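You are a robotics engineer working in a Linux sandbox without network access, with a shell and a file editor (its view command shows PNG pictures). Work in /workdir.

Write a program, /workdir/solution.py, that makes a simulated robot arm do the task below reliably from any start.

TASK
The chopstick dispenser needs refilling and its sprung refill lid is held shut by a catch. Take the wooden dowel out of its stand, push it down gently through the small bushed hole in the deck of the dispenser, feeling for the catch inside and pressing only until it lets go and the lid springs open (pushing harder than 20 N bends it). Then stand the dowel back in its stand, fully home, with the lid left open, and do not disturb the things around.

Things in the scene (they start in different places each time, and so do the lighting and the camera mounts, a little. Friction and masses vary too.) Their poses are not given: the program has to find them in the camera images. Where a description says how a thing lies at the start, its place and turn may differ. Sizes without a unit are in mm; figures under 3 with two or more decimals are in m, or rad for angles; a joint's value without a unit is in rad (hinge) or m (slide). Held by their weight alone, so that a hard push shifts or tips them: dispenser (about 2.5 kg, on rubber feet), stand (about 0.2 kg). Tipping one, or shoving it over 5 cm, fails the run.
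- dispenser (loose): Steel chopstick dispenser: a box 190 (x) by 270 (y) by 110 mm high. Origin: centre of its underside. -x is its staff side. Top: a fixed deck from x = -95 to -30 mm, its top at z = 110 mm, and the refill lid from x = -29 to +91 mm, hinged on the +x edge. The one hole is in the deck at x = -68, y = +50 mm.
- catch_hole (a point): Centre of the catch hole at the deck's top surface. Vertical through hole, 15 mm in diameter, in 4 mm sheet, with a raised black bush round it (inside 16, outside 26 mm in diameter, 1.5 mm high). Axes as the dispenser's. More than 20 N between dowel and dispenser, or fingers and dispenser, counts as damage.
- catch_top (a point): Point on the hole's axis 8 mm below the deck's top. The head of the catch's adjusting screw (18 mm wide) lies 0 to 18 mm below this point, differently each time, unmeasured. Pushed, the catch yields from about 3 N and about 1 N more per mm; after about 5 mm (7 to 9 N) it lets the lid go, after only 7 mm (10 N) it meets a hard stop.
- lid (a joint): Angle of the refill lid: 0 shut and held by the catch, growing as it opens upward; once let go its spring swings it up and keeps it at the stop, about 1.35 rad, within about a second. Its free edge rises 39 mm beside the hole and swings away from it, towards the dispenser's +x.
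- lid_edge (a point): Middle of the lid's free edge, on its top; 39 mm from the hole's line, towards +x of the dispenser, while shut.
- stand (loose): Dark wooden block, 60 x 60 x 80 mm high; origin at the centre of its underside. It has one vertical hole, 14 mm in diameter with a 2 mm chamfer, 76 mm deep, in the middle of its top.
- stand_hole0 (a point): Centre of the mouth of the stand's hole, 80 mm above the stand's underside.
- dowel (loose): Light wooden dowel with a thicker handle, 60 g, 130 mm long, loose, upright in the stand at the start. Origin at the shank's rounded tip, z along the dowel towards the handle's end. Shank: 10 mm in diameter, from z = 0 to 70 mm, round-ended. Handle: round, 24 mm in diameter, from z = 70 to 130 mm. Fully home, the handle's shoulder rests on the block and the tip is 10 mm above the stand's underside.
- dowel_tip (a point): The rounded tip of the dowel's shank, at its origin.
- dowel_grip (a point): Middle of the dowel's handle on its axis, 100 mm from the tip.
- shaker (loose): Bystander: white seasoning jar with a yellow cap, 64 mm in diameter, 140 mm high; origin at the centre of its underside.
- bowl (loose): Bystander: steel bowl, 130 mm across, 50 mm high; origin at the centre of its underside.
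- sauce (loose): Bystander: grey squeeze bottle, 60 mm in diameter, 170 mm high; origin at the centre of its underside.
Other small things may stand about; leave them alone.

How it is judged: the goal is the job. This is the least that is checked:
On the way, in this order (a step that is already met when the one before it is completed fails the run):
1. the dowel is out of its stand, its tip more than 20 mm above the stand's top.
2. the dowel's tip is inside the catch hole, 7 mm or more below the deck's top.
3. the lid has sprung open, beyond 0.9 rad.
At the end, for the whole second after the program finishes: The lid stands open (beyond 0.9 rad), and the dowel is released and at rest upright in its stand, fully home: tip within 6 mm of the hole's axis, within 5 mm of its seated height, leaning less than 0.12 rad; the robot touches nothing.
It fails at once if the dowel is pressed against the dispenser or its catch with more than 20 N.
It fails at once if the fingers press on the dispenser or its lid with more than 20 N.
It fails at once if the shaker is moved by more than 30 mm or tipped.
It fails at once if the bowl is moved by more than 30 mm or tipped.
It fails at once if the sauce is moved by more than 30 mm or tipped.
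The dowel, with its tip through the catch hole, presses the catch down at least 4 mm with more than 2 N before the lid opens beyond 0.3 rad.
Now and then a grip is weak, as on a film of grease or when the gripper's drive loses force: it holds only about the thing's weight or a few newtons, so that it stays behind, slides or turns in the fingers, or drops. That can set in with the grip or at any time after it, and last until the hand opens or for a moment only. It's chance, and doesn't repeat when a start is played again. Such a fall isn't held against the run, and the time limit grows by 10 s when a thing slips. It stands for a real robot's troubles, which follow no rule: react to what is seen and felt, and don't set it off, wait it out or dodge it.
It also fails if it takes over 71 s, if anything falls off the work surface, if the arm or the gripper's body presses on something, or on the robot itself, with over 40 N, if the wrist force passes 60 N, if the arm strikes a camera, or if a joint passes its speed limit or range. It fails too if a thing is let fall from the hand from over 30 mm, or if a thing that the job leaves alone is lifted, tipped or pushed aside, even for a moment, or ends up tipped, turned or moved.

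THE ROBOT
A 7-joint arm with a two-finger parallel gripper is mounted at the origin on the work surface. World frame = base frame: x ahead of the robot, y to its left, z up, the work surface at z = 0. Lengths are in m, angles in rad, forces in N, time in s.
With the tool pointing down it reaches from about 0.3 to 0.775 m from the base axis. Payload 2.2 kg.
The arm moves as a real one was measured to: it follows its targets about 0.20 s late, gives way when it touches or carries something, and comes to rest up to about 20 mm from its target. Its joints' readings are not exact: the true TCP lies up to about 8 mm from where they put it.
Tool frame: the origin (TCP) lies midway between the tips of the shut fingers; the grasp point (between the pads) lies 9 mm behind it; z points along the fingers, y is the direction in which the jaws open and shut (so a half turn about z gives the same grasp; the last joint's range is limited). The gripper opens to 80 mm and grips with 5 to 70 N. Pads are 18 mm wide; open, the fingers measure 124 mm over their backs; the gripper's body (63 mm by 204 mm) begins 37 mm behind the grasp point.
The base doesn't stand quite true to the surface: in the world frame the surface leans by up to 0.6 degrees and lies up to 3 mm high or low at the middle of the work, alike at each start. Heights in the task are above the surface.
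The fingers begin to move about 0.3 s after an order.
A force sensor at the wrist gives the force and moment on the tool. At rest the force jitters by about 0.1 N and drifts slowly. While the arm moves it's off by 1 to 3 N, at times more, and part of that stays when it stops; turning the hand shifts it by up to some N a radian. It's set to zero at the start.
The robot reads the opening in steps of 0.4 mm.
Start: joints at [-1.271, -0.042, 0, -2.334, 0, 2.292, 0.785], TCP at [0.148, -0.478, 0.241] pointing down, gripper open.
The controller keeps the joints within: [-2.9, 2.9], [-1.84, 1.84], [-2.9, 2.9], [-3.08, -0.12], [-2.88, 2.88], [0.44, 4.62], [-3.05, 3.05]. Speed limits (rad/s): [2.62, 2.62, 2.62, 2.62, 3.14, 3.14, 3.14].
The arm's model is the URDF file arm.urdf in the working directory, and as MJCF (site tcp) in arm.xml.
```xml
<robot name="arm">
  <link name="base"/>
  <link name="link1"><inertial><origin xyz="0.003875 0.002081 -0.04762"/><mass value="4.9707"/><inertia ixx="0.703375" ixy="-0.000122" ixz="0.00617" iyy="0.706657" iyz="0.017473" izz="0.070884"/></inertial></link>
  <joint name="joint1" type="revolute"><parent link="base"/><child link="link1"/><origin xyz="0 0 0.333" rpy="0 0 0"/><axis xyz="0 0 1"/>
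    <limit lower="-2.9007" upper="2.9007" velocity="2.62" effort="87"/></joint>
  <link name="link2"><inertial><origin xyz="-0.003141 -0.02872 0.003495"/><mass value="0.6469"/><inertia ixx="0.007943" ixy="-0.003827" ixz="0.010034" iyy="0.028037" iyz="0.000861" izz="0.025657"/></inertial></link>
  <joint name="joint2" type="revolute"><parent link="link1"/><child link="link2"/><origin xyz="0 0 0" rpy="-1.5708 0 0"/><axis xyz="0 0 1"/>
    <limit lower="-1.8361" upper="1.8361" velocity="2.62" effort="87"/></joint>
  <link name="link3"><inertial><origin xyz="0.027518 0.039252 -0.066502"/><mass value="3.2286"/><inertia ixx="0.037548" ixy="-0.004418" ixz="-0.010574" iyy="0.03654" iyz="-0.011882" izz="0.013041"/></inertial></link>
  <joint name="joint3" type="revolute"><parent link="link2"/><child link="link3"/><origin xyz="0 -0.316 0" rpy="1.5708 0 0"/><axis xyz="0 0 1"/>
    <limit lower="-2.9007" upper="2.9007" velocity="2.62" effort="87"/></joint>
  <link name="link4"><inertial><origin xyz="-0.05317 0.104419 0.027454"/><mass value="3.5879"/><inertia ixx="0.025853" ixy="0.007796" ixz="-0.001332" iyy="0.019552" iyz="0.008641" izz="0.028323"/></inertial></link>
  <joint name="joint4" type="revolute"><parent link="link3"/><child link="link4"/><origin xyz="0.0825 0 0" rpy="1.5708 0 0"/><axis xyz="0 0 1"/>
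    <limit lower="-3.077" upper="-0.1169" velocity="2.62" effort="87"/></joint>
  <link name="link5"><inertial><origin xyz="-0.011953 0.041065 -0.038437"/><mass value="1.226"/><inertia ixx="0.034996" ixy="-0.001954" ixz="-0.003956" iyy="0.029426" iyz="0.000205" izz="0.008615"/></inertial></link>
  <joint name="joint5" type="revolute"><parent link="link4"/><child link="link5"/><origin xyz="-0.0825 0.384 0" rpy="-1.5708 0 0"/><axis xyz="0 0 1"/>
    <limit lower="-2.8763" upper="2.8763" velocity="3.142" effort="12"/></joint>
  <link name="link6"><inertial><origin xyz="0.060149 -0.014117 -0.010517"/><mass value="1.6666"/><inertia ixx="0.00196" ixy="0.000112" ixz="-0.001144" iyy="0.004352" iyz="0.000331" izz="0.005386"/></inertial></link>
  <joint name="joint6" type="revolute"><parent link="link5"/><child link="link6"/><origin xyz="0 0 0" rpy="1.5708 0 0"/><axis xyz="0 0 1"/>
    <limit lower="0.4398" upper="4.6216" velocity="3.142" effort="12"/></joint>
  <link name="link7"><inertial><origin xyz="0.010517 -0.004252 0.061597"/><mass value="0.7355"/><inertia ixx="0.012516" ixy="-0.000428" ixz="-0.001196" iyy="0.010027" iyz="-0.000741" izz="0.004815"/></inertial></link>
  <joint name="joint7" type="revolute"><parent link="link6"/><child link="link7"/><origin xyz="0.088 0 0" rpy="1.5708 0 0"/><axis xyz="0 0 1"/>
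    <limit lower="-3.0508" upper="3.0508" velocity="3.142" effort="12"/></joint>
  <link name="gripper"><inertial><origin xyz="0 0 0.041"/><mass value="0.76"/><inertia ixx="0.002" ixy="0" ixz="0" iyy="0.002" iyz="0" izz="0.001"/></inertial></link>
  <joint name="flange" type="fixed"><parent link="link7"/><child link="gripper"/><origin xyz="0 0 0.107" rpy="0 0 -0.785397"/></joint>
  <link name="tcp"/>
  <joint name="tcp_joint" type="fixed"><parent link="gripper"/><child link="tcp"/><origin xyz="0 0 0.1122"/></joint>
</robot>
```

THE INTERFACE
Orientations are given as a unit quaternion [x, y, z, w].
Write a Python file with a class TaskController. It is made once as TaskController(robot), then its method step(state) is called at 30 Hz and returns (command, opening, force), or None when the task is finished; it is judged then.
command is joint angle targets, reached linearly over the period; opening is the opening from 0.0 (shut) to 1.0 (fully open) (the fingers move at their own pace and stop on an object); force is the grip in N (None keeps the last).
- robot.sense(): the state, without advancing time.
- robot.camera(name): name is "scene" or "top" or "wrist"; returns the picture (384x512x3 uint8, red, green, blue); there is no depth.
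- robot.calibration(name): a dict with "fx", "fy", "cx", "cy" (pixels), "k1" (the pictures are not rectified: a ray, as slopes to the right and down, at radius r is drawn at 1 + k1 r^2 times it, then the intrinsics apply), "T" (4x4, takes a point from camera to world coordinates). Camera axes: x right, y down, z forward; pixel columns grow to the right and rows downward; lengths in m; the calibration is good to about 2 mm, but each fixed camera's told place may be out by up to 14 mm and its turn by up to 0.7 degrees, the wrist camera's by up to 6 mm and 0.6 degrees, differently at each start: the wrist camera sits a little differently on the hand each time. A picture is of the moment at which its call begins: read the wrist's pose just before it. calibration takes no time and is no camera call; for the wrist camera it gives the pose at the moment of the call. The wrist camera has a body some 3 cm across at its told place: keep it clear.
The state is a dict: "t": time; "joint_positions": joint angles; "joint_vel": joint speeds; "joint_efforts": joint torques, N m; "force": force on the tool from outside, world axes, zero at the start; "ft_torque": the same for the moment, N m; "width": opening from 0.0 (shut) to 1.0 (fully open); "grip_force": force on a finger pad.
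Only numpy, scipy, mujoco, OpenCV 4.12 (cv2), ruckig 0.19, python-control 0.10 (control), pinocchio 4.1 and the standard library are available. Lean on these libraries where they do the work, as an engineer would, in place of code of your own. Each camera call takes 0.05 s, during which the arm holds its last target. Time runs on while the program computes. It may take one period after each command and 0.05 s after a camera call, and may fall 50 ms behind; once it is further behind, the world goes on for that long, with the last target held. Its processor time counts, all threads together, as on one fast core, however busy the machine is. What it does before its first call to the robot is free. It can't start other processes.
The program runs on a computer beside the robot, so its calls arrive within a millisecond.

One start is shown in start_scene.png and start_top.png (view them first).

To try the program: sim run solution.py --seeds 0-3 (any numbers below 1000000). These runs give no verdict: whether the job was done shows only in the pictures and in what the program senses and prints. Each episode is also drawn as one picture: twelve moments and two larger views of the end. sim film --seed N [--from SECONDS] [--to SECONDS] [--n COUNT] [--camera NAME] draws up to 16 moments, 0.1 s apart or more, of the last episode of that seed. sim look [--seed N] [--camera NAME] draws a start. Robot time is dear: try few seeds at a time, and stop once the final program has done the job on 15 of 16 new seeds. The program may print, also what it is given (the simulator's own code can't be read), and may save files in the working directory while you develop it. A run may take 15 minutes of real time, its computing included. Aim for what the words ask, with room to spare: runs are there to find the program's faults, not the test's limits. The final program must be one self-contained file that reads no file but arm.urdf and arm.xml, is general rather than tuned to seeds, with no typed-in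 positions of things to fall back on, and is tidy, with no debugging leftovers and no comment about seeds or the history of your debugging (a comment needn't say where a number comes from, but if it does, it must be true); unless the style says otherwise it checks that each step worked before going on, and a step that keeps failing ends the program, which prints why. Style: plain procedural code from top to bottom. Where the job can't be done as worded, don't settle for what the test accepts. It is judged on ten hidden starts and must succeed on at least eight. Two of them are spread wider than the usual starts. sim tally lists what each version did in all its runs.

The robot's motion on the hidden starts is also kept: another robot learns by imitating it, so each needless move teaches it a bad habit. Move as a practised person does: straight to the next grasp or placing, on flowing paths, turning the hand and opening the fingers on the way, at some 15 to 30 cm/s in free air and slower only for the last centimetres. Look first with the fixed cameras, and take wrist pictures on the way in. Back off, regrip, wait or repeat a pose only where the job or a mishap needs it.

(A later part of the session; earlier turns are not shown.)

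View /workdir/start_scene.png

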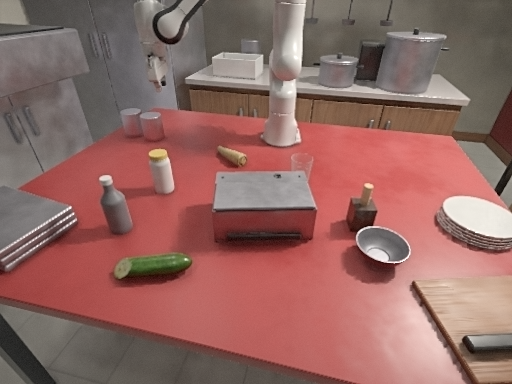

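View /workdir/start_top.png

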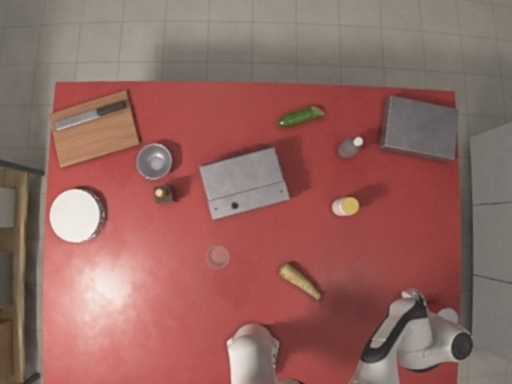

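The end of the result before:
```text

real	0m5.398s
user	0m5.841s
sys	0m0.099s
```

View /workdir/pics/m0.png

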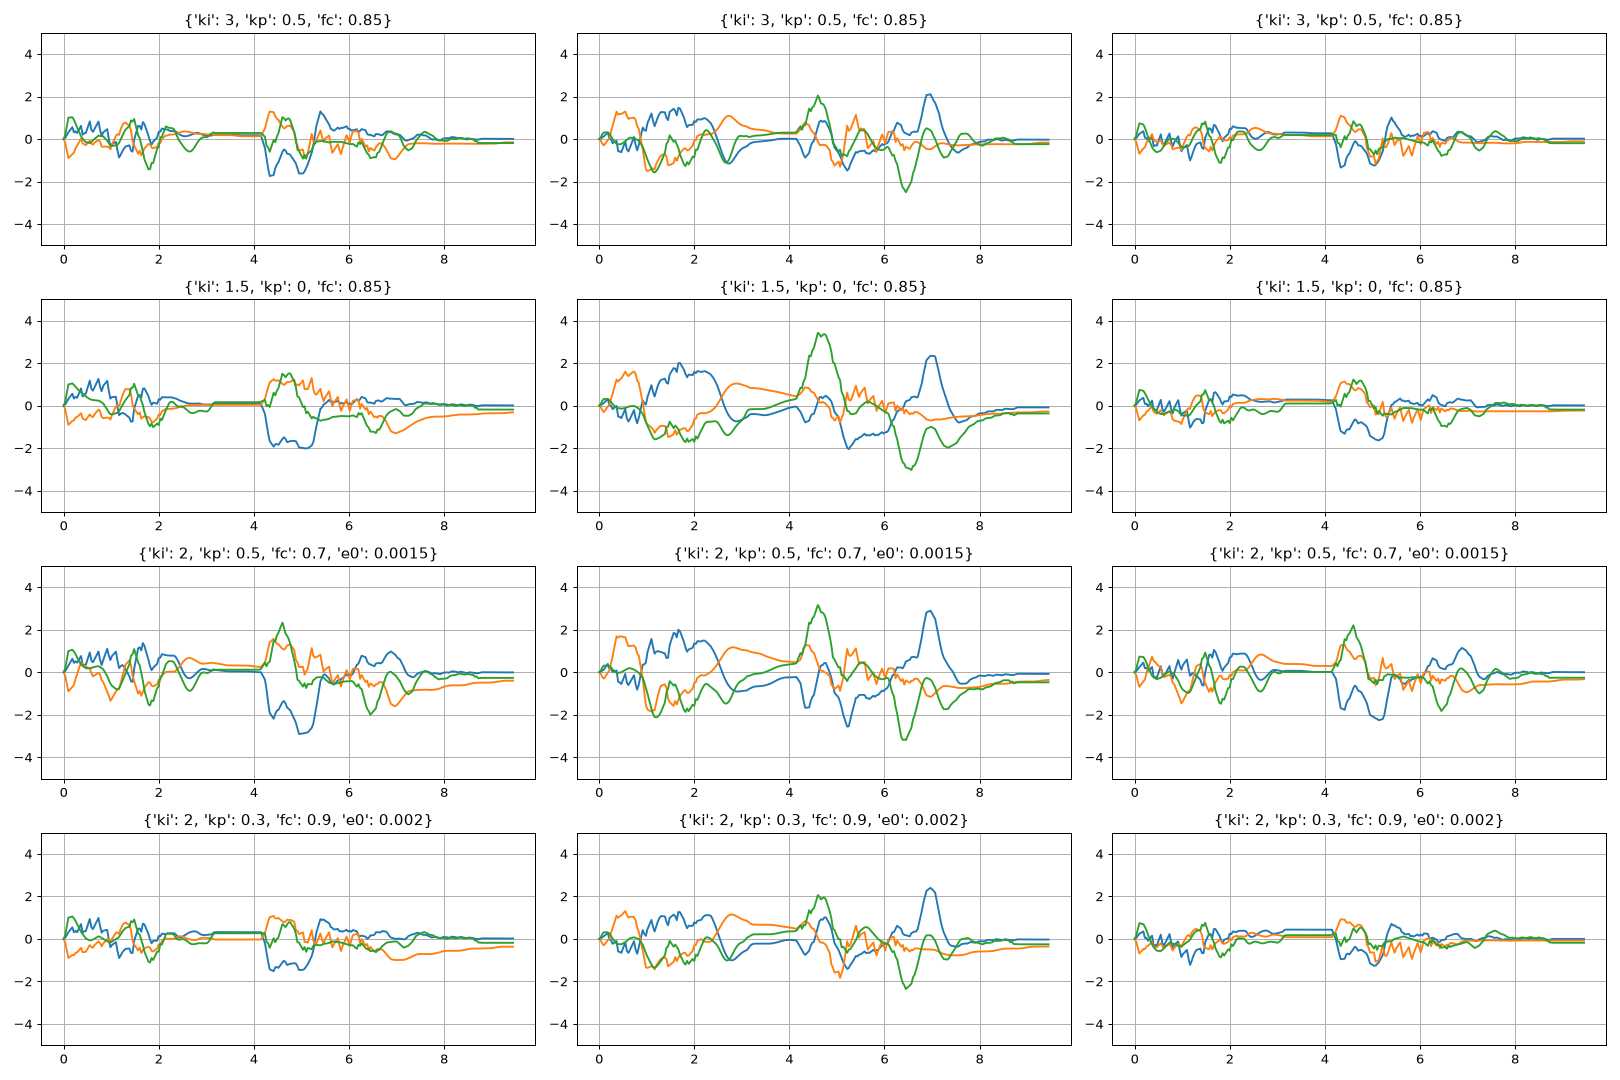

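```bash
cd /workdir; cat > dev/f1.py <<'E'
import pickle,cv2,numpy as np
np.set_printoptions(precision=2,suppress=True)
ims=[pickle.load(open(f'data/s{i:03d}.pkl','rb'))['wrist'] for i in range(40)]
rows=[]
for box in ((150,290,225,375),(410,288,485,372)):
    x0,y0,x1,y1=box
    ref=ims[2][y0:y1,x0:x1].astype(np.float32)
    for it in range(3):
        sh=[];al=[]
        for im in ims:
            P=cv2.copyMakeBorder(im,30,30,30,30,cv2.BORDER_REPLICATE).astype(np.float32)
            r=cv2.matchTemplate(P[y0:y1+60,x0:x1+60],ref,cv2.TM_CCOEFF_NORMED)
            r=cv2.resize(r,None,fx=8,fy=8,interpolation=cv2.INTER_CUBIC);v,u=np.unravel_index(r.argmax(),r.shape);s=(np.array([u,v])+.5)/8-.5-30
            sh.append(s)
        sh=np.array(sh);sh0=sh-sh.mean(0)
        al=[cv2.warpAffine(im,np.array([[1,0,-s[0]],[0,1,-s[1]]]),(512,384),borderMode=cv2.BORDER_REPLICATE) for im,s in zip(ims,sh0)]
        mean=np.mean(al,0).astype(np.float32);ref=mean[y0:y1,x0:x1]
    print(sh0.T,sh0.std(0))
    X0=x0-10;Y0=284
    z=cv2.resize(mean[Y0:384,X0:X0+100],None,fx=8,fy=8,interpolation=cv2.INTER_CUBIC).clip(0,255).astype(np.uint8)
    for k in range(0,100,10):
        cv2.putText(z,str(X0+k),(k*8+4,12),0,.4,(0,255,0));cv2.putText(z,str(Y0+k),(0,k*8+4),0,.4,(0,255,0))
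        for l in range(0,100,10): cv2.circle(z,(k*8+4,l*8+4),1,(0,255,0),-1)
    rows.append(z)
cv2.imwrite('pics/m0.png',np.hstack(rows)[...,::-1])
E
python3 dev/f1.py
```

View /workdir/pics/m0.png

```text
[[-10.73   6.64   0.52   3.39   5.39   3.14   4.27  -5.36  -6.61   6.64
   -7.73  -2.36   6.27   7.64   5.27  -3.61  -5.61 -16.73   1.89   0.52
   -0.61  -7.48   3.39  -0.48 -12.23  -9.23  -2.48  10.64  -6.48   1.52
   11.39   3.52  -2.48   0.52  -6.73   7.14   8.39  -2.11   3.39   7.52]
 [  5.6    8.47   0.6    6.35 -17.52 -13.28   6.6   -0.15   1.85   1.23
    0.35   0.35   3.73   3.35   5.47  10.6   -4.65   1.73  13.47   0.85
   -4.4    1.23   0.35   8.97 -16.4    5.72  10.22  -7.53 -12.78  11.47
   -9.53   1.98   0.47 -17.65   6.47  -0.53  -7.65  -5.4    7.47  -7.53]] [6.55 8.  ]
[[-10.58   6.29   4.92  -2.21   1.54  -6.71  13.54  -1.71  -4.71   8.92
  -17.08   6.42  -1.71  12.29   3.67   0.54   5.54  -7.83   6.79   4.79
    4.17 -10.08  -1.46   9.29 -13.33 -10.96  -3.71   6.17  -9.58   4.42
   14.04  -6.08   2.42   1.54  -6.96  -5.71   1.29 -10.33   3.67   8.42]
 [  4.55   6.3    0.55   6.8  -16.95 -15.7    5.67  -0.57   5.05   0.42
   -1.45  -0.45   4.67   3.55   4.42  11.43  -1.32   2.3   13.68   0.3
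   -3.7    2.55  -0.57  11.43 -17.95   3.42  11.18  -6.7  -11.57   8.68
   -7.33  -0.57   2.05 -15.82   8.68  -3.95  -9.7   -1.57   7.55  -9.32]] [7.69 8.04]
```

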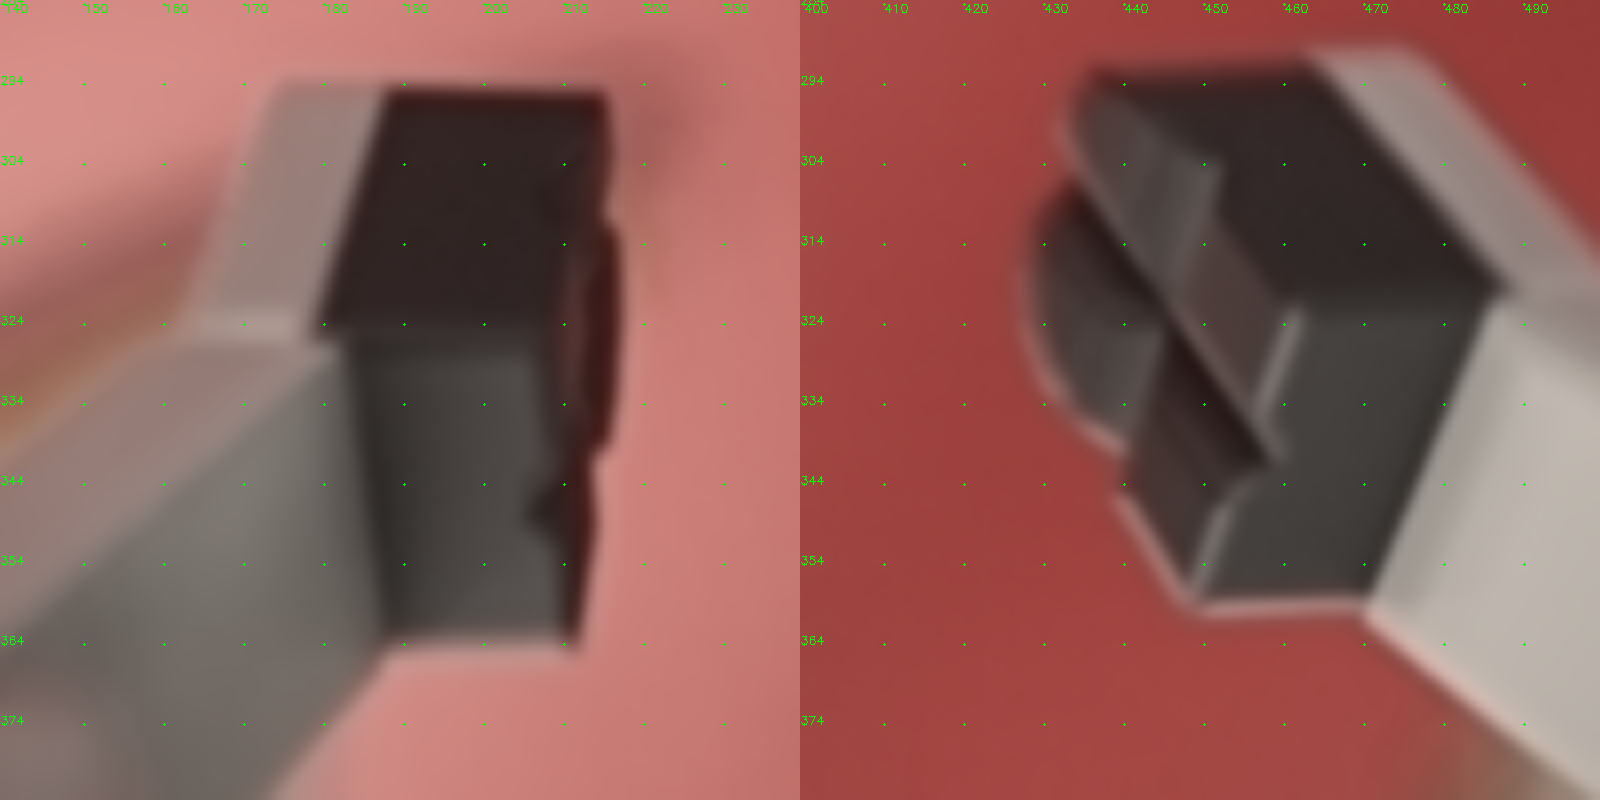

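```bash
cd /workdir; cat > dev/f2.py <<'E'
import sys; sys.path.insert(0,'dev')
from vis import *; from motion import *; import pickle
np.set_printoptions(precision=1,suppress=True)
d=pickle.load(open('data/s000.pkl','rb'));cal=dict(d['wrist_cal']);cal['T']=np.linalg.inv(kinematics(d['st']['joint_positions'])[0])@cal['T']
for s in (-1,1):
  for p in ([9,40,0],[9,49,0],[9,49,-18],[9,40,-18],[-9,40,-18],[-9,49,-18],[-9,40,0]):
    print(s,p,project(cal,np.array(p)*[1,s,1]/1e3))
def ray(px):
    r=cv2.undistortPoints(np.array([[px]],float),np.array([[cal['fx'],0,cal['cx']],[0,cal['fy'],cal['cy']],[0,0,1]]),np.array([cal['k1'],0,0,0]))[0,0]
    return cal['T'][:3,:3]@np.r_[r,1]
o=cal['T'][:3,3]
for a,b in (((187.5,295),(463.5,290.8)),((215.3,295.3),(435,292)),((179,324.5),(487,320)),((188,364.3),(470.3,358.5)),((212,364.5),(448,359.3))):
    # symmetric pair: same x,z and opposite y
    ra,rb=ray(a),ray(b)
    A=np.array([[ra[0],-rb[0]],[ra[2],-rb[2]],[ra[1],rb[1]]]);k=np.linalg.lstsq(A,[0,0,-2*o[1]],rcond=None)[0]
    print((o+k[0]*ra)*1e3,(o+k[1]*rb)*1e3)
E
python3 dev/f2.py
```

```text
-1 [9, 40, 0] [213.1 287.6]
-1 [9, 49, 0] [187.8 287.4]
-1 [9, 49, -18] [175.9 325.6]
-1 [9, 40, -18] [205.3 326.1]
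-1 [-9, 40, -18] [209.4 366.6]
-1 [-9, 49, -18] [182.2 366.1]
-1 [-9, 40, 0] [216.  325.6]
1 [9, 40, 0] [435.1 285.6]
1 [9, 49, 0] [458.4 284.8]
1 [9, 49, -18] [488.5 320.6]
1 [9, 40, -18] [462.2 321.9]
1 [-9, 40, -18] [447.6 361.8]
1 [-9, 49, -18] [472.2 360.2]
1 [-9, 40, 0] [424.3 323. ]
[  9.6 -48.1  -4.8] [10.  48.1 -4.5]
[  7.9 -38.9  -2.7] [ 8.1 38.9 -2.5]
[  9.9 -47.8 -18.4] [  9.8  47.8 -18.6]
[ -6.2 -46.5 -19.5] [ -6.2  46.5 -19.5]
[ -6.4 -38.8 -19.3] [ -6.3  38.8 -19.1]
```

```bash
cd /workdir; cat >> dev/vis.py <<'E'

def fit_outline(layer, cal, outline, guess, spread, shift=0, reaches=(5, 3), contrast=6.0):
    """outline(x) -> (edge points, points just outside them), layer is high inside"""
    x = np.array(guess, float); spread=np.asarray(spread,float)
    for reach in ([0] if shift else []) + list(reaches):
        edge, outside = outline(x)
        pixels = project(cal, edge)
        normal = project(cal, outside) - pixels
        slope = np.stack([(project(cal, outline(x + d)[0]) - pixels) / 1e-2 for d in np.diag(spread) * 1e-2], -1)
        normal /= np.linalg.norm(normal, axis=1, keepdims=True)+1e-9
        slope = np.einsum("ni,nij->nj", normal, slope)
        seen = np.all((pixels > 2) & (pixels < [509, 381]), axis=1)
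        if reach == 0:
            moves = np.mgrid[-shift:shift + 1:2, -shift:shift + 1:2].reshape(2, -1).T
            step = sample(layer, pixels - 2 * normal + moves[:, None]) - sample(layer, pixels + 2 * normal + moves[:, None])
            offset = normal @ moves[np.clip(step, -4*contrast, 4*contrast).mean(1).argmax()]
            found = np.ones(len(offset), bool)
        else:
            steps = np.arange(-reach - 1, reach + 1.1, 0.25)
            profile = sample(layer, pixels[:, None] + steps[:, None] * normal[:, None])
            drop = profile[:, :-8] - profile[:, 8:]
            best = drop.argmax(1)
            offset = steps[4:-4][best]
            found = seen & (drop.max(1) > contrast) & (best > 0) & (best < drop.shape[1] - 1)
        weight = found * 1.0
        for scale in (3.0, 1.5, 1.0, 0.7, 0.7):
            information = slope.T * weight @ slope + np.eye(len(x))
            change = np.linalg.solve(information, slope.T * weight @ offset + (guess - x) / spread)
            miss = offset - slope @ change
            weight = found / (1 + (miss / scale) ** 2) ** 2
        x += change * spread
    return x, np.mean(found & (np.abs(miss) < 1.2)), (pixels+offset[:,None]*normal, found&(np.abs(miss)<1.2), miss, found)
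E
cat > dev/f3.py <<'E'
import sys; sys.path.insert(0,'dev')
from vis import *; from motion import *; import pickle,time
np.set_printoptions(precision=2,suppress=True,linewidth=200)
# from, to, outward
SEG=np.array([[[8.7,41.5,-3.3],[8.7,47,-3.3],[0,0,1]],
 [[8.7,48.4,-5],[8.7,48.4,-15],[0,1,0]],
 [[-8.7,41.5,-17.2],[-8.7,47,-17.2],[-1,0,0]],
 [[-8.7,40,-9.5],[-8.7,40,-15.5],[0,-1,0]],
 [[6,48.2,-17.2],[-7,48.2,-17.2],[0,1,0]]])*1e-3
u=np.linspace(0,1,6)[:,None,None]
def pads(SEG):
    e=(SEG[:,0]+u*(SEG[:,1]-SEG[:,0]));o=e+SEG[:,2]
    return [np.concatenate([a.reshape(-1,3)*[1,s,1] for s in (-1,1)]) for a in (e,o)]
X=[];Ms=[];F=[];Q=[]
for i in range(40):
    d=pickle.load(open(f'data/s{i:03d}.pkl','rb'));cal=dict(d['wrist_cal']);cal['T']=np.linalg.inv(kinematics(d['st']['joint_positions'])[0])@cal['T']
    c=cal['T'][:3,3];E=pads(SEG)
    def outline(x): 
        R=Rotation.from_rotvec(x[3:]).as_matrix()
        return [(p-c-x[:3])@R+c for p in E]
    layer=-cv2.GaussianBlur(d['wrist'].astype(np.float32).mean(2),(0,0),.7)
    t=time.process_time()
    x,q,(px,ok,miss,found)=fit_outline(layer,cal,outline,np.zeros(6),[.003]*3+[.005]*3,shift=26,reaches=(8,4,3),contrast=12)
    print(i,x*1e3,'%.2f %.3f'%(q,time.process_time()-t));X.append(x);Ms.append(np.where(found,miss,np.nan));F.append(ok)
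print(np.mean(X,0)*1e3,np.std(X,0)*1e3)
print(np.nanmedian(np.reshape(Ms,(40,2,6,-1)),(0,2)),np.reshape(F,(40,2,6,-1)).mean((0,2)))
E
python3 dev/f3.py
```

```text
0 [ 1.29  2.85  0.95 -3.62  0.32  1.99] 0.82 0.015
1 [ 2.19 -3.16  1.47 -3.72  0.87  3.44] 0.80 0.003
2 [-1.48 -1.4   1.96 -2.12 -0.    1.87] 0.78 0.014
3 [ 3.54 -1.42 -0.57  4.86 -0.39 -3.72] 0.88 0.012
4 [-4.28 -2.35 -3.51  1.36 -1.72 -1.71] 0.80 0.015
5 [-1.61 -1.27 -4.6  -3.44 -1.35  2.87] 0.73 0.014
6 [-1.02 -2.69  3.8  -1.91 -0.03  3.1 ] 0.85 0.002
7 [-1.46  0.7   1.54 -3.21 -0.24  1.78] 0.70 0.003
8 [ 0.05  1.72  1.37  3.34 -0.29 -3.24] 0.78 0.002
9 [-0.69 -3.1   1.14  1.07 -0.61  0.82] 0.85 0.003
10 [ 3.04  2.54 -2.94 -3.74 -0.31  2.38] 0.83 0.002
11 [-2.87 -0.62  2.87  0.01 -0.51  0.62] 0.83 0.003
12 [ 3.86 -2.44 -1.83  3.44  0.5  -4.19] 0.87 0.002
13 [-0.7  -3.57  2.27  2.9  -0.46 -0.88] 0.88 0.003
14 [ 1.81 -2.29  0.73  0.02 -0.6   1.67] 0.88 0.002
15 [ 1.85  0.23  3.1   2.17 -0.09 -1.61] 0.87 0.002
16 [-2.96 -1.01  1.49  3.44 -0.41 -3.57] 0.63 0.003
17 [-2.4   4.24  3.2  -1.   -0.83 -0.25] 0.82 0.002
18 [ 2.18 -1.68  3.77  2.97  0.42 -1.79] 0.88 0.002
19 [-1.21 -1.1   1.55 -0.39 -0.18  2.45] 0.87 0.002
20 [-2.95 -0.49  1.4   1.34 -1.35  0.48] 0.80 0.002
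21 [ 1.12  1.91 -0.36  0.59 -0.14 -2.85] 0.75 0.002
22 [ 1.62 -1.55 -1.64 -2.65 -0.47  2.64] 0.83 0.002
23 [ 0.65 -0.96  3.3  -2.92  1.34  2.27] 0.47 0.002
24 [-4.74  3.57 -2.59 -0.73 -1.97  0.28] 0.72 0.002
25 [ 1.95  2.4   0.4  -2.94 -0.04  2.06] 0.70 0.002
26 [ 3.55  0.13  1.33  0.38  0.67 -1.13] 0.87 0.002
27 [-1.38 -3.57 -1.59  0.77 -1.18  0.91] 0.67 0.002
28 [-2.57  1.79 -2.74  0.78 -2.17 -0.66] 0.87 0.002
29 [ 1.97 -1.48  2.58 -5.55  1.12  6.09] 0.87 0.002
30 [-3.66 -4.52 -0.13  7.03 -1.45 -3.66] 0.87 0.002
31 [ 0.98 -1.47 -0.36 -1.66 -0.21  3.06] 0.55 0.002
32 [-1.39 -0.22  1.87  3.14 -0.6  -2.39] 0.82 0.002
33 [-5.87 -0.74 -1.47  0.1  -1.75 -0.77] 0.60 0.002
34 [ 2.    2.13  1.37  1.65 -0.44 -1.63] 0.85 0.002
35 [ 2.96 -2.17 -3.54 -3.05 -0.19  4.24] 0.67 0.002
36 [-0.51 -3.06 -3.25 -0.08 -1.54  1.96] 0.85 0.002
37 [ 0.96  1.18 -3.16  1.23 -1.18 -2.41] 0.87 0.003
38 [ 1.69 -1.7   1.63  2.62 -0.12 -1.17] 0.85 0.003
39 [-2.88 -3.26 -0.48 -0.53 -1.4   3.61] 0.82 0.002
[-0.18 -0.7   0.26  0.05 -0.47  0.32] [2.47 2.15 2.28 2.73 0.82 2.52]
[[-0.07  2.   -0.15 -0.05 -0.26]
 [-0.41  0.19 -0.43 -0.05 -0.59]] [[0.98 0.16 0.95 0.87 0.78]
 [0.88 0.87 0.86 0.78 0.8 ]]
```

```bash
cd /workdir; sed -i '/\[\[8.7,48.4,-5\]/d' dev/f3.py; sed -i 's/^X=\[\];/V=[];X=[];/' dev/f3.py; sed -i 's/^    print(i,x/    im=cv2.resize(d["wrist"][265:384,150:512],None,fx=2,fy=2,interpolation=cv2.INTER_CUBIC);[cv2.circle(im,tuple(((p-[150,265]+.5)*2).astype(int)),1,(0,255,0),-1) for p in project(cal,outline(x)[0])];V.append(im)\n    print(i,x/' dev/f3.py; echo "cv2.imwrite('pics/m0.png',np.vstack([np.hstack([V[a],V[b]]) for a,b in ((23,31),(33,16),(27,35),(7,25))])[...,::-1])" >> dev/f3.py; python3 dev/f3.py | awk 'NR>40 || NR==24|| NR==32|| NR==34|| NR==17|| NR<6'
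```

View /workdir/pics/m0.png

```text
0 [ 1.54  2.74  0.67 -3.85  0.53  1.74] 0.94 0.022
1 [ 2.21 -3.14  1.44 -3.61  0.86  3.66] 0.90 0.015
2 [-1.43 -1.46  1.87 -1.76  0.14  0.9 ] 0.92 0.015
3 [ 3.75 -1.45 -0.91  5.17  0.01 -3.67] 0.98 0.005
4 [-4.25 -2.39 -3.44  1.75 -1.86 -2.04] 0.92 0.015
16 [-2.74 -1.13  1.32  3.9  -0.49 -3.6 ] 0.73 0.003
23 [-0.15 -1.07  4.44  4.12  0.7  -1.62] 0.85 0.004
31 [ 2.59 -1.44 -1.84 -0.02 -0.17  0.99] 0.69 0.004
33 [-5.31 -1.25 -2.04  0.23 -1.61 -1.15] 0.73 0.004
[-0.06 -0.78  0.09  0.41 -0.21 -0.1 ] [2.38 2.24 2.23 2.77 0.81 2.44]
[[-0.03 -0.03 -0.28 -0.08]
 [-0.33 -0.36 -0.22 -0.3 ]] [[0.97 0.95 0.85 0.84]
 [0.88 0.86 0.78 0.88]]
```

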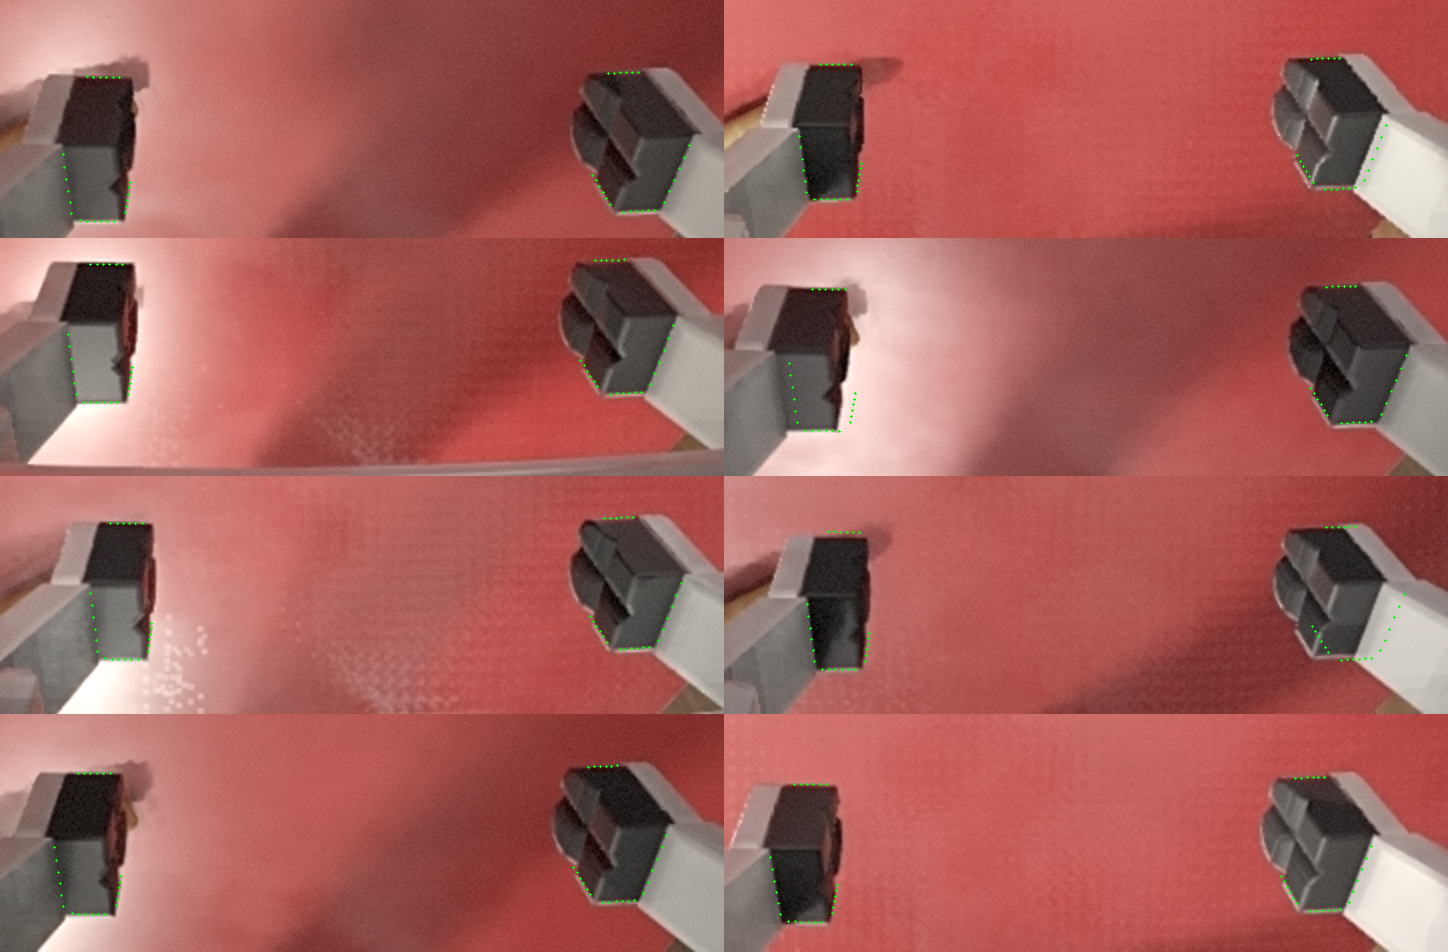

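```bash
cd /workdir; python3 - <<'E'
s=open('dev/vis.py').read()
s=s[:s.index('def fit_outline')]
s+='''
def unit(v): return v / (np.linalg.norm(v, axis=-1, keepdims=True) + 1e-12)
def grid(*axes): return np.stack(np.meshgrid(*axes, indexing="ij"), -1).reshape(-1, len(axes))
def steps(half, step): return np.arange(-half, half + step / 2, step)

def search_outline(layer, cal, outline, candidates, clip):
    edge, outside = (project(cal, p) for p in outline(candidates))
    normal = 2.5 * unit(outside - edge)
    drop = sample(layer, edge - normal) - sample(layer, edge + normal)
    return candidates[np.clip(drop, -clip, clip).mean(1).argmax()]

DBG={}
def fit_outline(layer, cal, outline, start, prior, spread, contrast, reaches=(6, 3)):
    x, spread = np.array(start, float), np.asarray(spread)
    for reach in reaches:
        edge, outside = outline(np.vstack([x, x + 0.01 * np.diag(spread)]))
        pixels = project(cal, edge)
        normal = unit(project(cal, outside[0]) - pixels[0])
        slope = ((pixels[1:] - pixels[0]) * normal).sum(-1).T / 0.01
        along = steps(reach + 1, 0.25)
        profile = sample(layer, pixels[0][:, None] + along[:, None] * normal[:, None])
        drop = profile[:, :-8] - profile[:, 8:]
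        offset = along[4:-4][drop.argmax(1)]
        found = (drop.max(1) > contrast) & (np.abs(offset) < reach)
        found &= np.all((pixels[0] > 2) & (pixels[0] < np.array(layer.shape[::-1]) - 3), axis=1)
        weight = found * 1.0
        for scale in (4.0, 2.0, 1.5, 1.0, 1.0):
            change = np.linalg.solve(slope.T * weight @ slope + np.eye(len(x)), slope.T * weight @ offset + (prior - x) / spread)
            miss = offset - slope @ change
            weight = found / (1 + (miss / scale) ** 2) ** 2
        x += change * spread
    DBG.update(px=pixels[0]+offset[:,None]*normal,found=found,miss=miss,model=project(cal,outline(x[None])[0][0]))
    return x, np.mean(found & (np.abs(miss) < 1.2))

PAD_EDGES = 1e-3 * np.array([
    [[8.7, 41.5, -3.3], [8.7, 47.0, -3.3], [0, 0, 1]],
    [[-8.7, 41.5, -17.2], [-8.7, 47.0, -17.2], [-1, 0, 0]],
    [[-8.7, 40.0, -9.5], [-8.7, 40.0, -15.5], [0, -1, 0]],
    [[6.0, 48.2, -17.2], [-7.0, 48.2, -17.2], [0, 1, 0]]])
from scipy.spatial.transform import Rotation
def smooth(layer): return cv2.GaussianBlur(layer, (0, 0), 0.7)
def find_mount(image, cal):
    lens = cal["T"][:3, 3]
    edge = np.linspace(PAD_EDGES[:, 0], PAD_EDGES[:, 1], 6)
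    points = [np.vstack([p.reshape(-1, 3) * [1, side, 1] for side in (-1, 1)]) for p in (edge, edge + PAD_EDGES[:, 2])]
    def outline(x):
        return [p - x[:, None, :3] - np.cross(x[:, None, 3:], p - lens) for p in points]
    dark = -smooth(colours(image)[2])
    span = steps(0.007, 0.001)
    start = search_outline(dark, cal, outline, grid(span, span, span, [0], [0], [0]), 30)
    x, quality = fit_outline(dark, cal, outline, start, np.zeros(6), [0.003] * 3 + [0.004] * 3, 12, (5, 3, 3))
    mount = cal["T"].copy()
    mount[:3, 3] += x[:3]
    mount[:3, :3] = Rotation.from_rotvec(x[3:]).as_matrix() @ mount[:3, :3]
    DBG['x']=x
    return mount, quality

def dowel_outline(tip, axis, lens, part):
    """tip, axis: K x 3"""
    tip, axis = tip[:, None], axis[:, None]
    toward = lens - tip
    toward = toward - (toward * axis).sum(-1, keepdims=True) * axis
    distance = np.linalg.norm(toward, axis=-1, keepdims=True)
    near = toward / distance
    side = np.cross(axis, near)
    edge, outward = [], []
    def rim(radius, height, share, far=False):
        limb = np.arccos(np.minimum(radius / distance, 0.9))
        angle = np.pi + share[:, None] * (np.pi - limb) if far else share[:, None] * limb
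        out = np.cos(angle) * near + np.sin(angle) * side
        edge.append(tip + np.reshape(height, (-1, 1)) * axis + radius * out)
        return out
    def flanks(radius, low, high, count):
        outward.append(rim(radius, np.tile(np.linspace(low, high, count), 2), np.repeat([-1.0, 1.0], count)))
    if part == "standing":
        flanks(0.012, 0.076, 0.126, 8)
        outward.append(rim(0.012, 0.070, np.linspace(-0.8, 0.8, 9)))
        outward.append(rim(0.012, 0.130, np.linspace(-0.9, 0.9, 15), far=True))
    else:
        flanks(0.012, 0.073, 0.088, 5)
        outward.append(rim(0.012, 0.070, np.array([-.85, -.75, -.65, -.55, .55, .65, .75, .85])))
        flanks(0.005, 0.007, 0.042, 8)
        centre = tip + 0.005 * axis
        sight = unit(centre - lens)
        angle = np.linspace(-1.2, 1.2, 9)[:, None]
        out = np.sin(angle) * side - np.cos(angle) * unit(axis - (axis * sight).sum(-1, keepdims=True) * sight)
        edge.append(centre + 0.005 * out); outward.append(out)
    edge = np.concatenate(edge, 1)
    return edge, edge + 0.001 * np.concatenate(outward, 1)

def wood_layer(image):
    r, g, b = cv2.split(image.astype(np.float32))
    return smooth(2.0 * (g - b) + 0.25 * g)

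def find_standing(image, cal, prior, reach):
    def outline(x):
        return dowel_outline(x, np.tile([0, 0, 1.0], (len(x), 1)), cal["T"][:3, 3], "standing")
    wood = wood_layer(image)
    span = steps(reach, 0.003)
    start = search_outline(wood, cal, outline, prior + grid(span, span, [0]), 40)
    return fit_outline(wood, cal, outline, start, prior, [0.03, 0.03, 0.004], 8, (6, 3, 3))

def find_bush(image, cal, prior, reach):
    angle = np.linspace(0, 2 * np.pi, 40, endpoint=False)
    circle = np.c_[np.cos(angle), np.sin(angle), 0 * angle]
    def outline(x):
        return x[:, None] + 0.013 * circle, x[:, None] + 0.014 * circle
    dark = -smooth(colours(image)[2])
    span = steps(reach, 0.002)
    start = search_outline(dark, cal, outline, prior + grid(span, span, [0]), 40)
    return fit_outline(dark, cal, outline, start, prior, [0.03, 0.03, 0.004], 12, (4, 3))
'''
open('dev/vis.py','w').write(s)
s=open('dev/motion.py').read()
s=s.replace("fc=.85,e0=.0007","fc=.9,e0=.001")
open('dev/motion.py','w').write(s)
E
cat > dev/f3.py <<'E'
import sys; sys.path.insert(0,'dev')
from vis import *; from motion import *; import pickle,time
np.set_printoptions(precision=2,suppress=True,linewidth=200)
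X=[];Q=[]
for i in range(40):
    d=pickle.load(open(f'data/s{i:03d}.pkl','rb'));cal=dict(d['wrist_cal']);cal['T']=np.linalg.inv(kinematics(d['st']['joint_positions'])[0])@cal['T']
    t=time.process_time();m,q=find_mount(d['wrist'],cal);X.append(DBG['x']);Q.append(q)
print(np.array(Q),time.process_time()-t,np.mean(X,0)*1e3,np.std(X,0)*1e3,np.linalg.norm(np.array(X)[:,:3],axis=1)*1e3)
E
python3 dev/f3.py
cat > dev/exp2.py <<'E'
import sys; sys.path.insert(0,'/workdir/dev')
from vis import *; from motion import *; import pickle,time
np.set_printoptions(precision=2,suppress=True,linewidth=200)
class TaskController:
    def __init__(s,r): s.r=r; s.a=make_arm(r); s.log=[]; s.pics=[]; s.g=s.run()
    def step(s,st):
        s.a.state=st
        c=next(s.g,None)
        if c is None: pickle.dump((s.log,s.pics,s.mount),open('data/e2_%d.pkl'%time.time_ns(),'wb'))
        else: s.log.append((st,c[0],s.a.error.copy()))
        return c
    def look(s):
        yield servo(s.a,.05); yield servo(s.a,.05)
        st=s.r.sense();cal=s.r.calibration('wrist');cal['T']=kinematics(st['joint_positions'])[0]@s.mount;im=s.r.camera('wrist');s.pics.append((st,cal,im));s.a.state=s.r.sense()
        return im,cal
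    def wait(s,T):
        t=s.a.state['t']+T
        while s.a.state['t']<t: yield servo(s.a)
    def run(s):
        a=s.a
        o=survey(s.r.camera('top'),s.r.calibration('top'))
        st=s.r.sense();cal=s.r.calibration('wrist');cal['T']=np.linalg.inv(kinematics(st['joint_positions'])[0])@cal['T']
        s.mount,q=find_mount(s.r.camera('wrist'),cal);print('mount',DBG['x']*1e3,q)
        a.state=s.r.sense()
        d=np.r_[o['dowel'][0],.01];h=np.r_[o['box'][1],.1115];yaw=o['box'][2];print(d*1e3,h*1e3)
        go_across(a,d[:2],yaw);a.opening=.75
        while a.level.end-a.clock>.8: yield servo(a)
        go_height(a,.165,duration=1.2);reach=.036
        while a.clock<a.height.end:
            im,cal=yield from s.look();x,q=find_standing(im,cal,np.r_[d[:2],.01],reach);print('%.2f'%a.state['t'],x*1e3,q)
            if q>.6: d=x;reach=.009;go_across(a,d[:2],yaw)
        go_height(a,d[2]+.096,.08)
        while a.clock<a.height.end+.2:
            im,cal=yield from s.look();x,q=find_standing(im,cal,np.r_[d[:2],.01],reach);print('%.2f'%a.state['t'],x*1e3,q)
        a.opening=0;a.grip=40
        yield from s.wait(.9);yield from s.look()
        go_height(a,.25)
        while a.clock<a.height.end-.3: yield from s.look()
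        go_across(a,h[:2],yaw);reach=.036
        while a.level.end-a.clock>.8: yield from s.look()
        go_height(a,.228,duration=1.2)
        while a.clock<a.height.end+.3:
            im,cal=yield from s.look();x,q=find_bush(im,cal,np.r_[h[:2],.1115],reach);print('%.2f'%a.state['t'],x*1e3,q)
            if q>.6: h=x;reach=.008;go_across(a,h[:2],yaw)
        go_height(a,.14,.015);f0=a.state['force'][2]
        while a.state['force'][2]-f0<11 and a.clock<a.height.end:
            if a.state['force'][2]-f0>2: a.learning=False
            yield from s.look()
        go_height(a,.25)
        while a.clock<a.height.end+.3: yield from s.look()
        a.learning=True
        go_across(a,d[:2],yaw)
        while a.level.end-a.clock>.5: yield from s.look()
        go_height(a,.185,duration=1.)
        while a.clock<a.height.end+.3: yield from s.look()
        go_height(a,d[2]+.094,.03);f0=a.state['force'][2]
        while a.state['force'][2]-f0<4 and a.clock<a.height.end+.3: yield from s.look()
        a.opening=.75;yield from s.wait(.7);go_height(a,.2)
        while a.clock<a.height.end+.3: yield from s.look()
E
sim run dev/exp2.py --seeds 1
```

```text
[0.94 0.88 0.98 0.98 0.92 0.79 0.96 0.88 0.85 0.96 0.96 0.98 0.96 0.98 0.98 0.96 0.88 0.98 0.98 0.98 0.85 0.81 0.96 0.85 0.83 0.98 0.96 0.75 0.96 0.98 0.98 0.96 0.96 0.73 0.88 0.94 0.98 0.85 0.94
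 0.96] 0.035218194000000036 [-0.04 -0.75  0.07  0.13 -0.25  0.04] [2.58 2.21 2.49 2.84 0.55 2.58] [3.28 4.16 2.69 4.07 6.06 5.2  4.76 1.7  1.82 3.42 5.06 3.88 4.9  4.33 3.1  3.53 5.44 5.67 4.67 2.34 3.06 2.27 3.14 4.68 6.51 3.25 3.88 4.91 4.28 3.6  5.93 4.61 2.07 5.89 3.33 6.04 4.67 4.33 3.09
 4.44]
seed 1: stopped at 23.27 s: the program stopped with an error, or used up its computing time (23.27 s, 0.27 s of it while the program computed)
  peaks (forces smoothed over 0.04 s; joint_speed as a share of its limit): {'wrist_N': 11.66, 'joint_speed': 0.31}
  printed:
    Traceback (most recent call last):
      File "/workdir/dev/exp2.py", line 9, in step
        if c is None: pickle.dump((s.log,s.pics,s.mount),open('data/e2_%d.pkl'%time.time_ns(),'wb'))
                      ~~~~~~~~~~~^^^^^^^^^^^^^^^^^^^^^^^^^^^^^^^^^^^^^^^^^^^^^^^^^^^^^^^^^^^^^^^^^^^
    OSError: [Errno 27] File too large
    mount [ 1.51  2.81  0.73 -3.63  0.35  2.06] 0.9166666666666666
    [ 471. -387.   10.] [525.   33.  111.5]
    1.68 [ 477.43 -424.76    9.89] 0.475
    1.80 [ 477.41 -425.11    7.3 ] 0.775
    1.92 [ 476.38 -426.4     7.08] 0.825
    2.03 [ 475.59 -427.33    7.44] 0.925
    2.15 [ 474.9  -427.78    7.73] 0.875
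    2.27 [ 474.68 -427.32    8.16] 0.85
    2.38 [ 474.8  -426.35    9.36] 0.8
    2.50 [ 474.95 -425.4    10.12] 0.675
    2.62 [ 474.99 -424.82   10.54] 0.775
    2.73 [ 474.61 -425.04   10.13] 0.7
    2.85 [ 475.27 -424.58   11.1 ] 0.8
    2.97 [ 474.72 -424.87   10.39] 0.7
    3.08 [ 474.85 -424.71   10.67] 0.675
    3.20 [ 475.48 -424.14   11.89] 0.675
    3.32 [ 475.05 -424.28   11.62] 0.675
    3.43 [ 475.42 -423.77   12.31] 0.775
    3.55 [ 475.51 -423.41   12.79] 0.65
    3.67 [ 475.76 -423.03   13.35] 0.525
    3.78 [ 474.4  -424.41   10.55] 0.45
    3.90 [ 476.28 -422.97   14.49] 0.425
    4.02 [ 476.12 -423.22   14.08] 0.375
    4.13 [ 476.03 -423.21   13.91] 0.375
    7.98 [537.22   6.22 114.73] 1.0
    8.10 [537.45   6.66 114.16] 1.0
    8.22 [537.91   6.94 115.46] 1.0
    8.33 [538.24   7.21 115.76] 1.0
    8.45 [538.38   7.55 116.56] 1.0
    8.57 [538.46   7.69 116.44] 1.0
    8.68 [538.41   7.81 116.64] 1.0
    8.80 [538.27   7.83 116.17] 0.9
    8.92 [538.17   7.83 116.04] 0.825
    9.03 [538.1    7.95 115.91] 0.85
    9.15 [538.07   7.86 115.82] 0.85
    9.27 [538.08   7.88 115.87] 0.85
    9.38 [538.1    7.87 115.87] 0.85
seed 1 drawn, picture: /workdir/pics/film_42_1.png
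1 run
```

View /workdir/pics/film_42_1.png

```bash
cd /workdir; ls -la data | grep e2_; df -h . | tail -1
```

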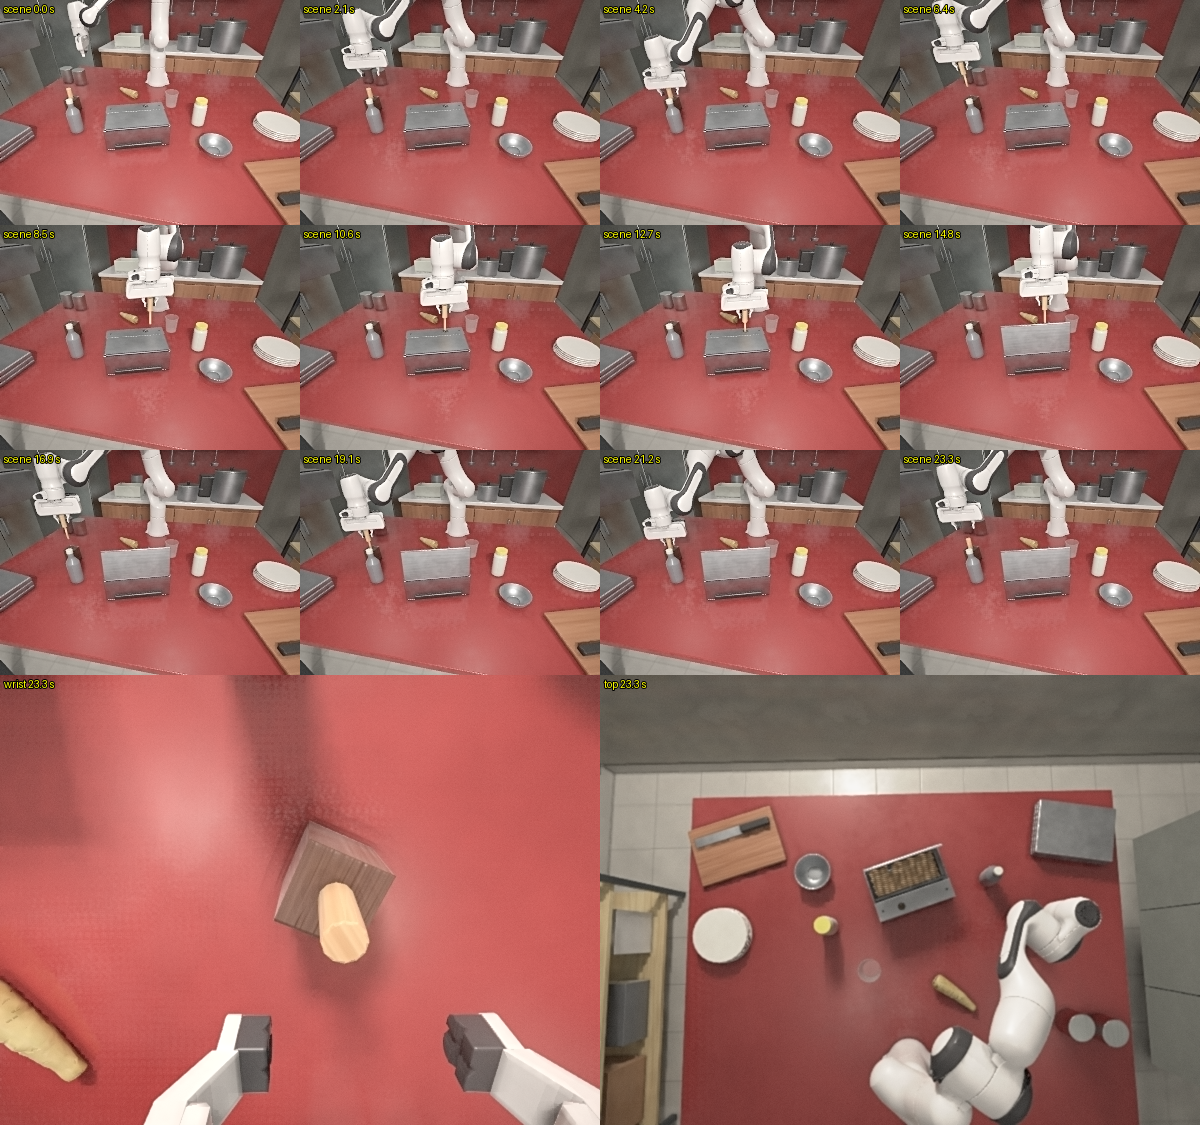

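```text
-rw-r--r-- 1 agent agent 67108864 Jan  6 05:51 e2_1799214669861182479.pkl
/dev/vda        252G  2.7G   79G   4% /
```

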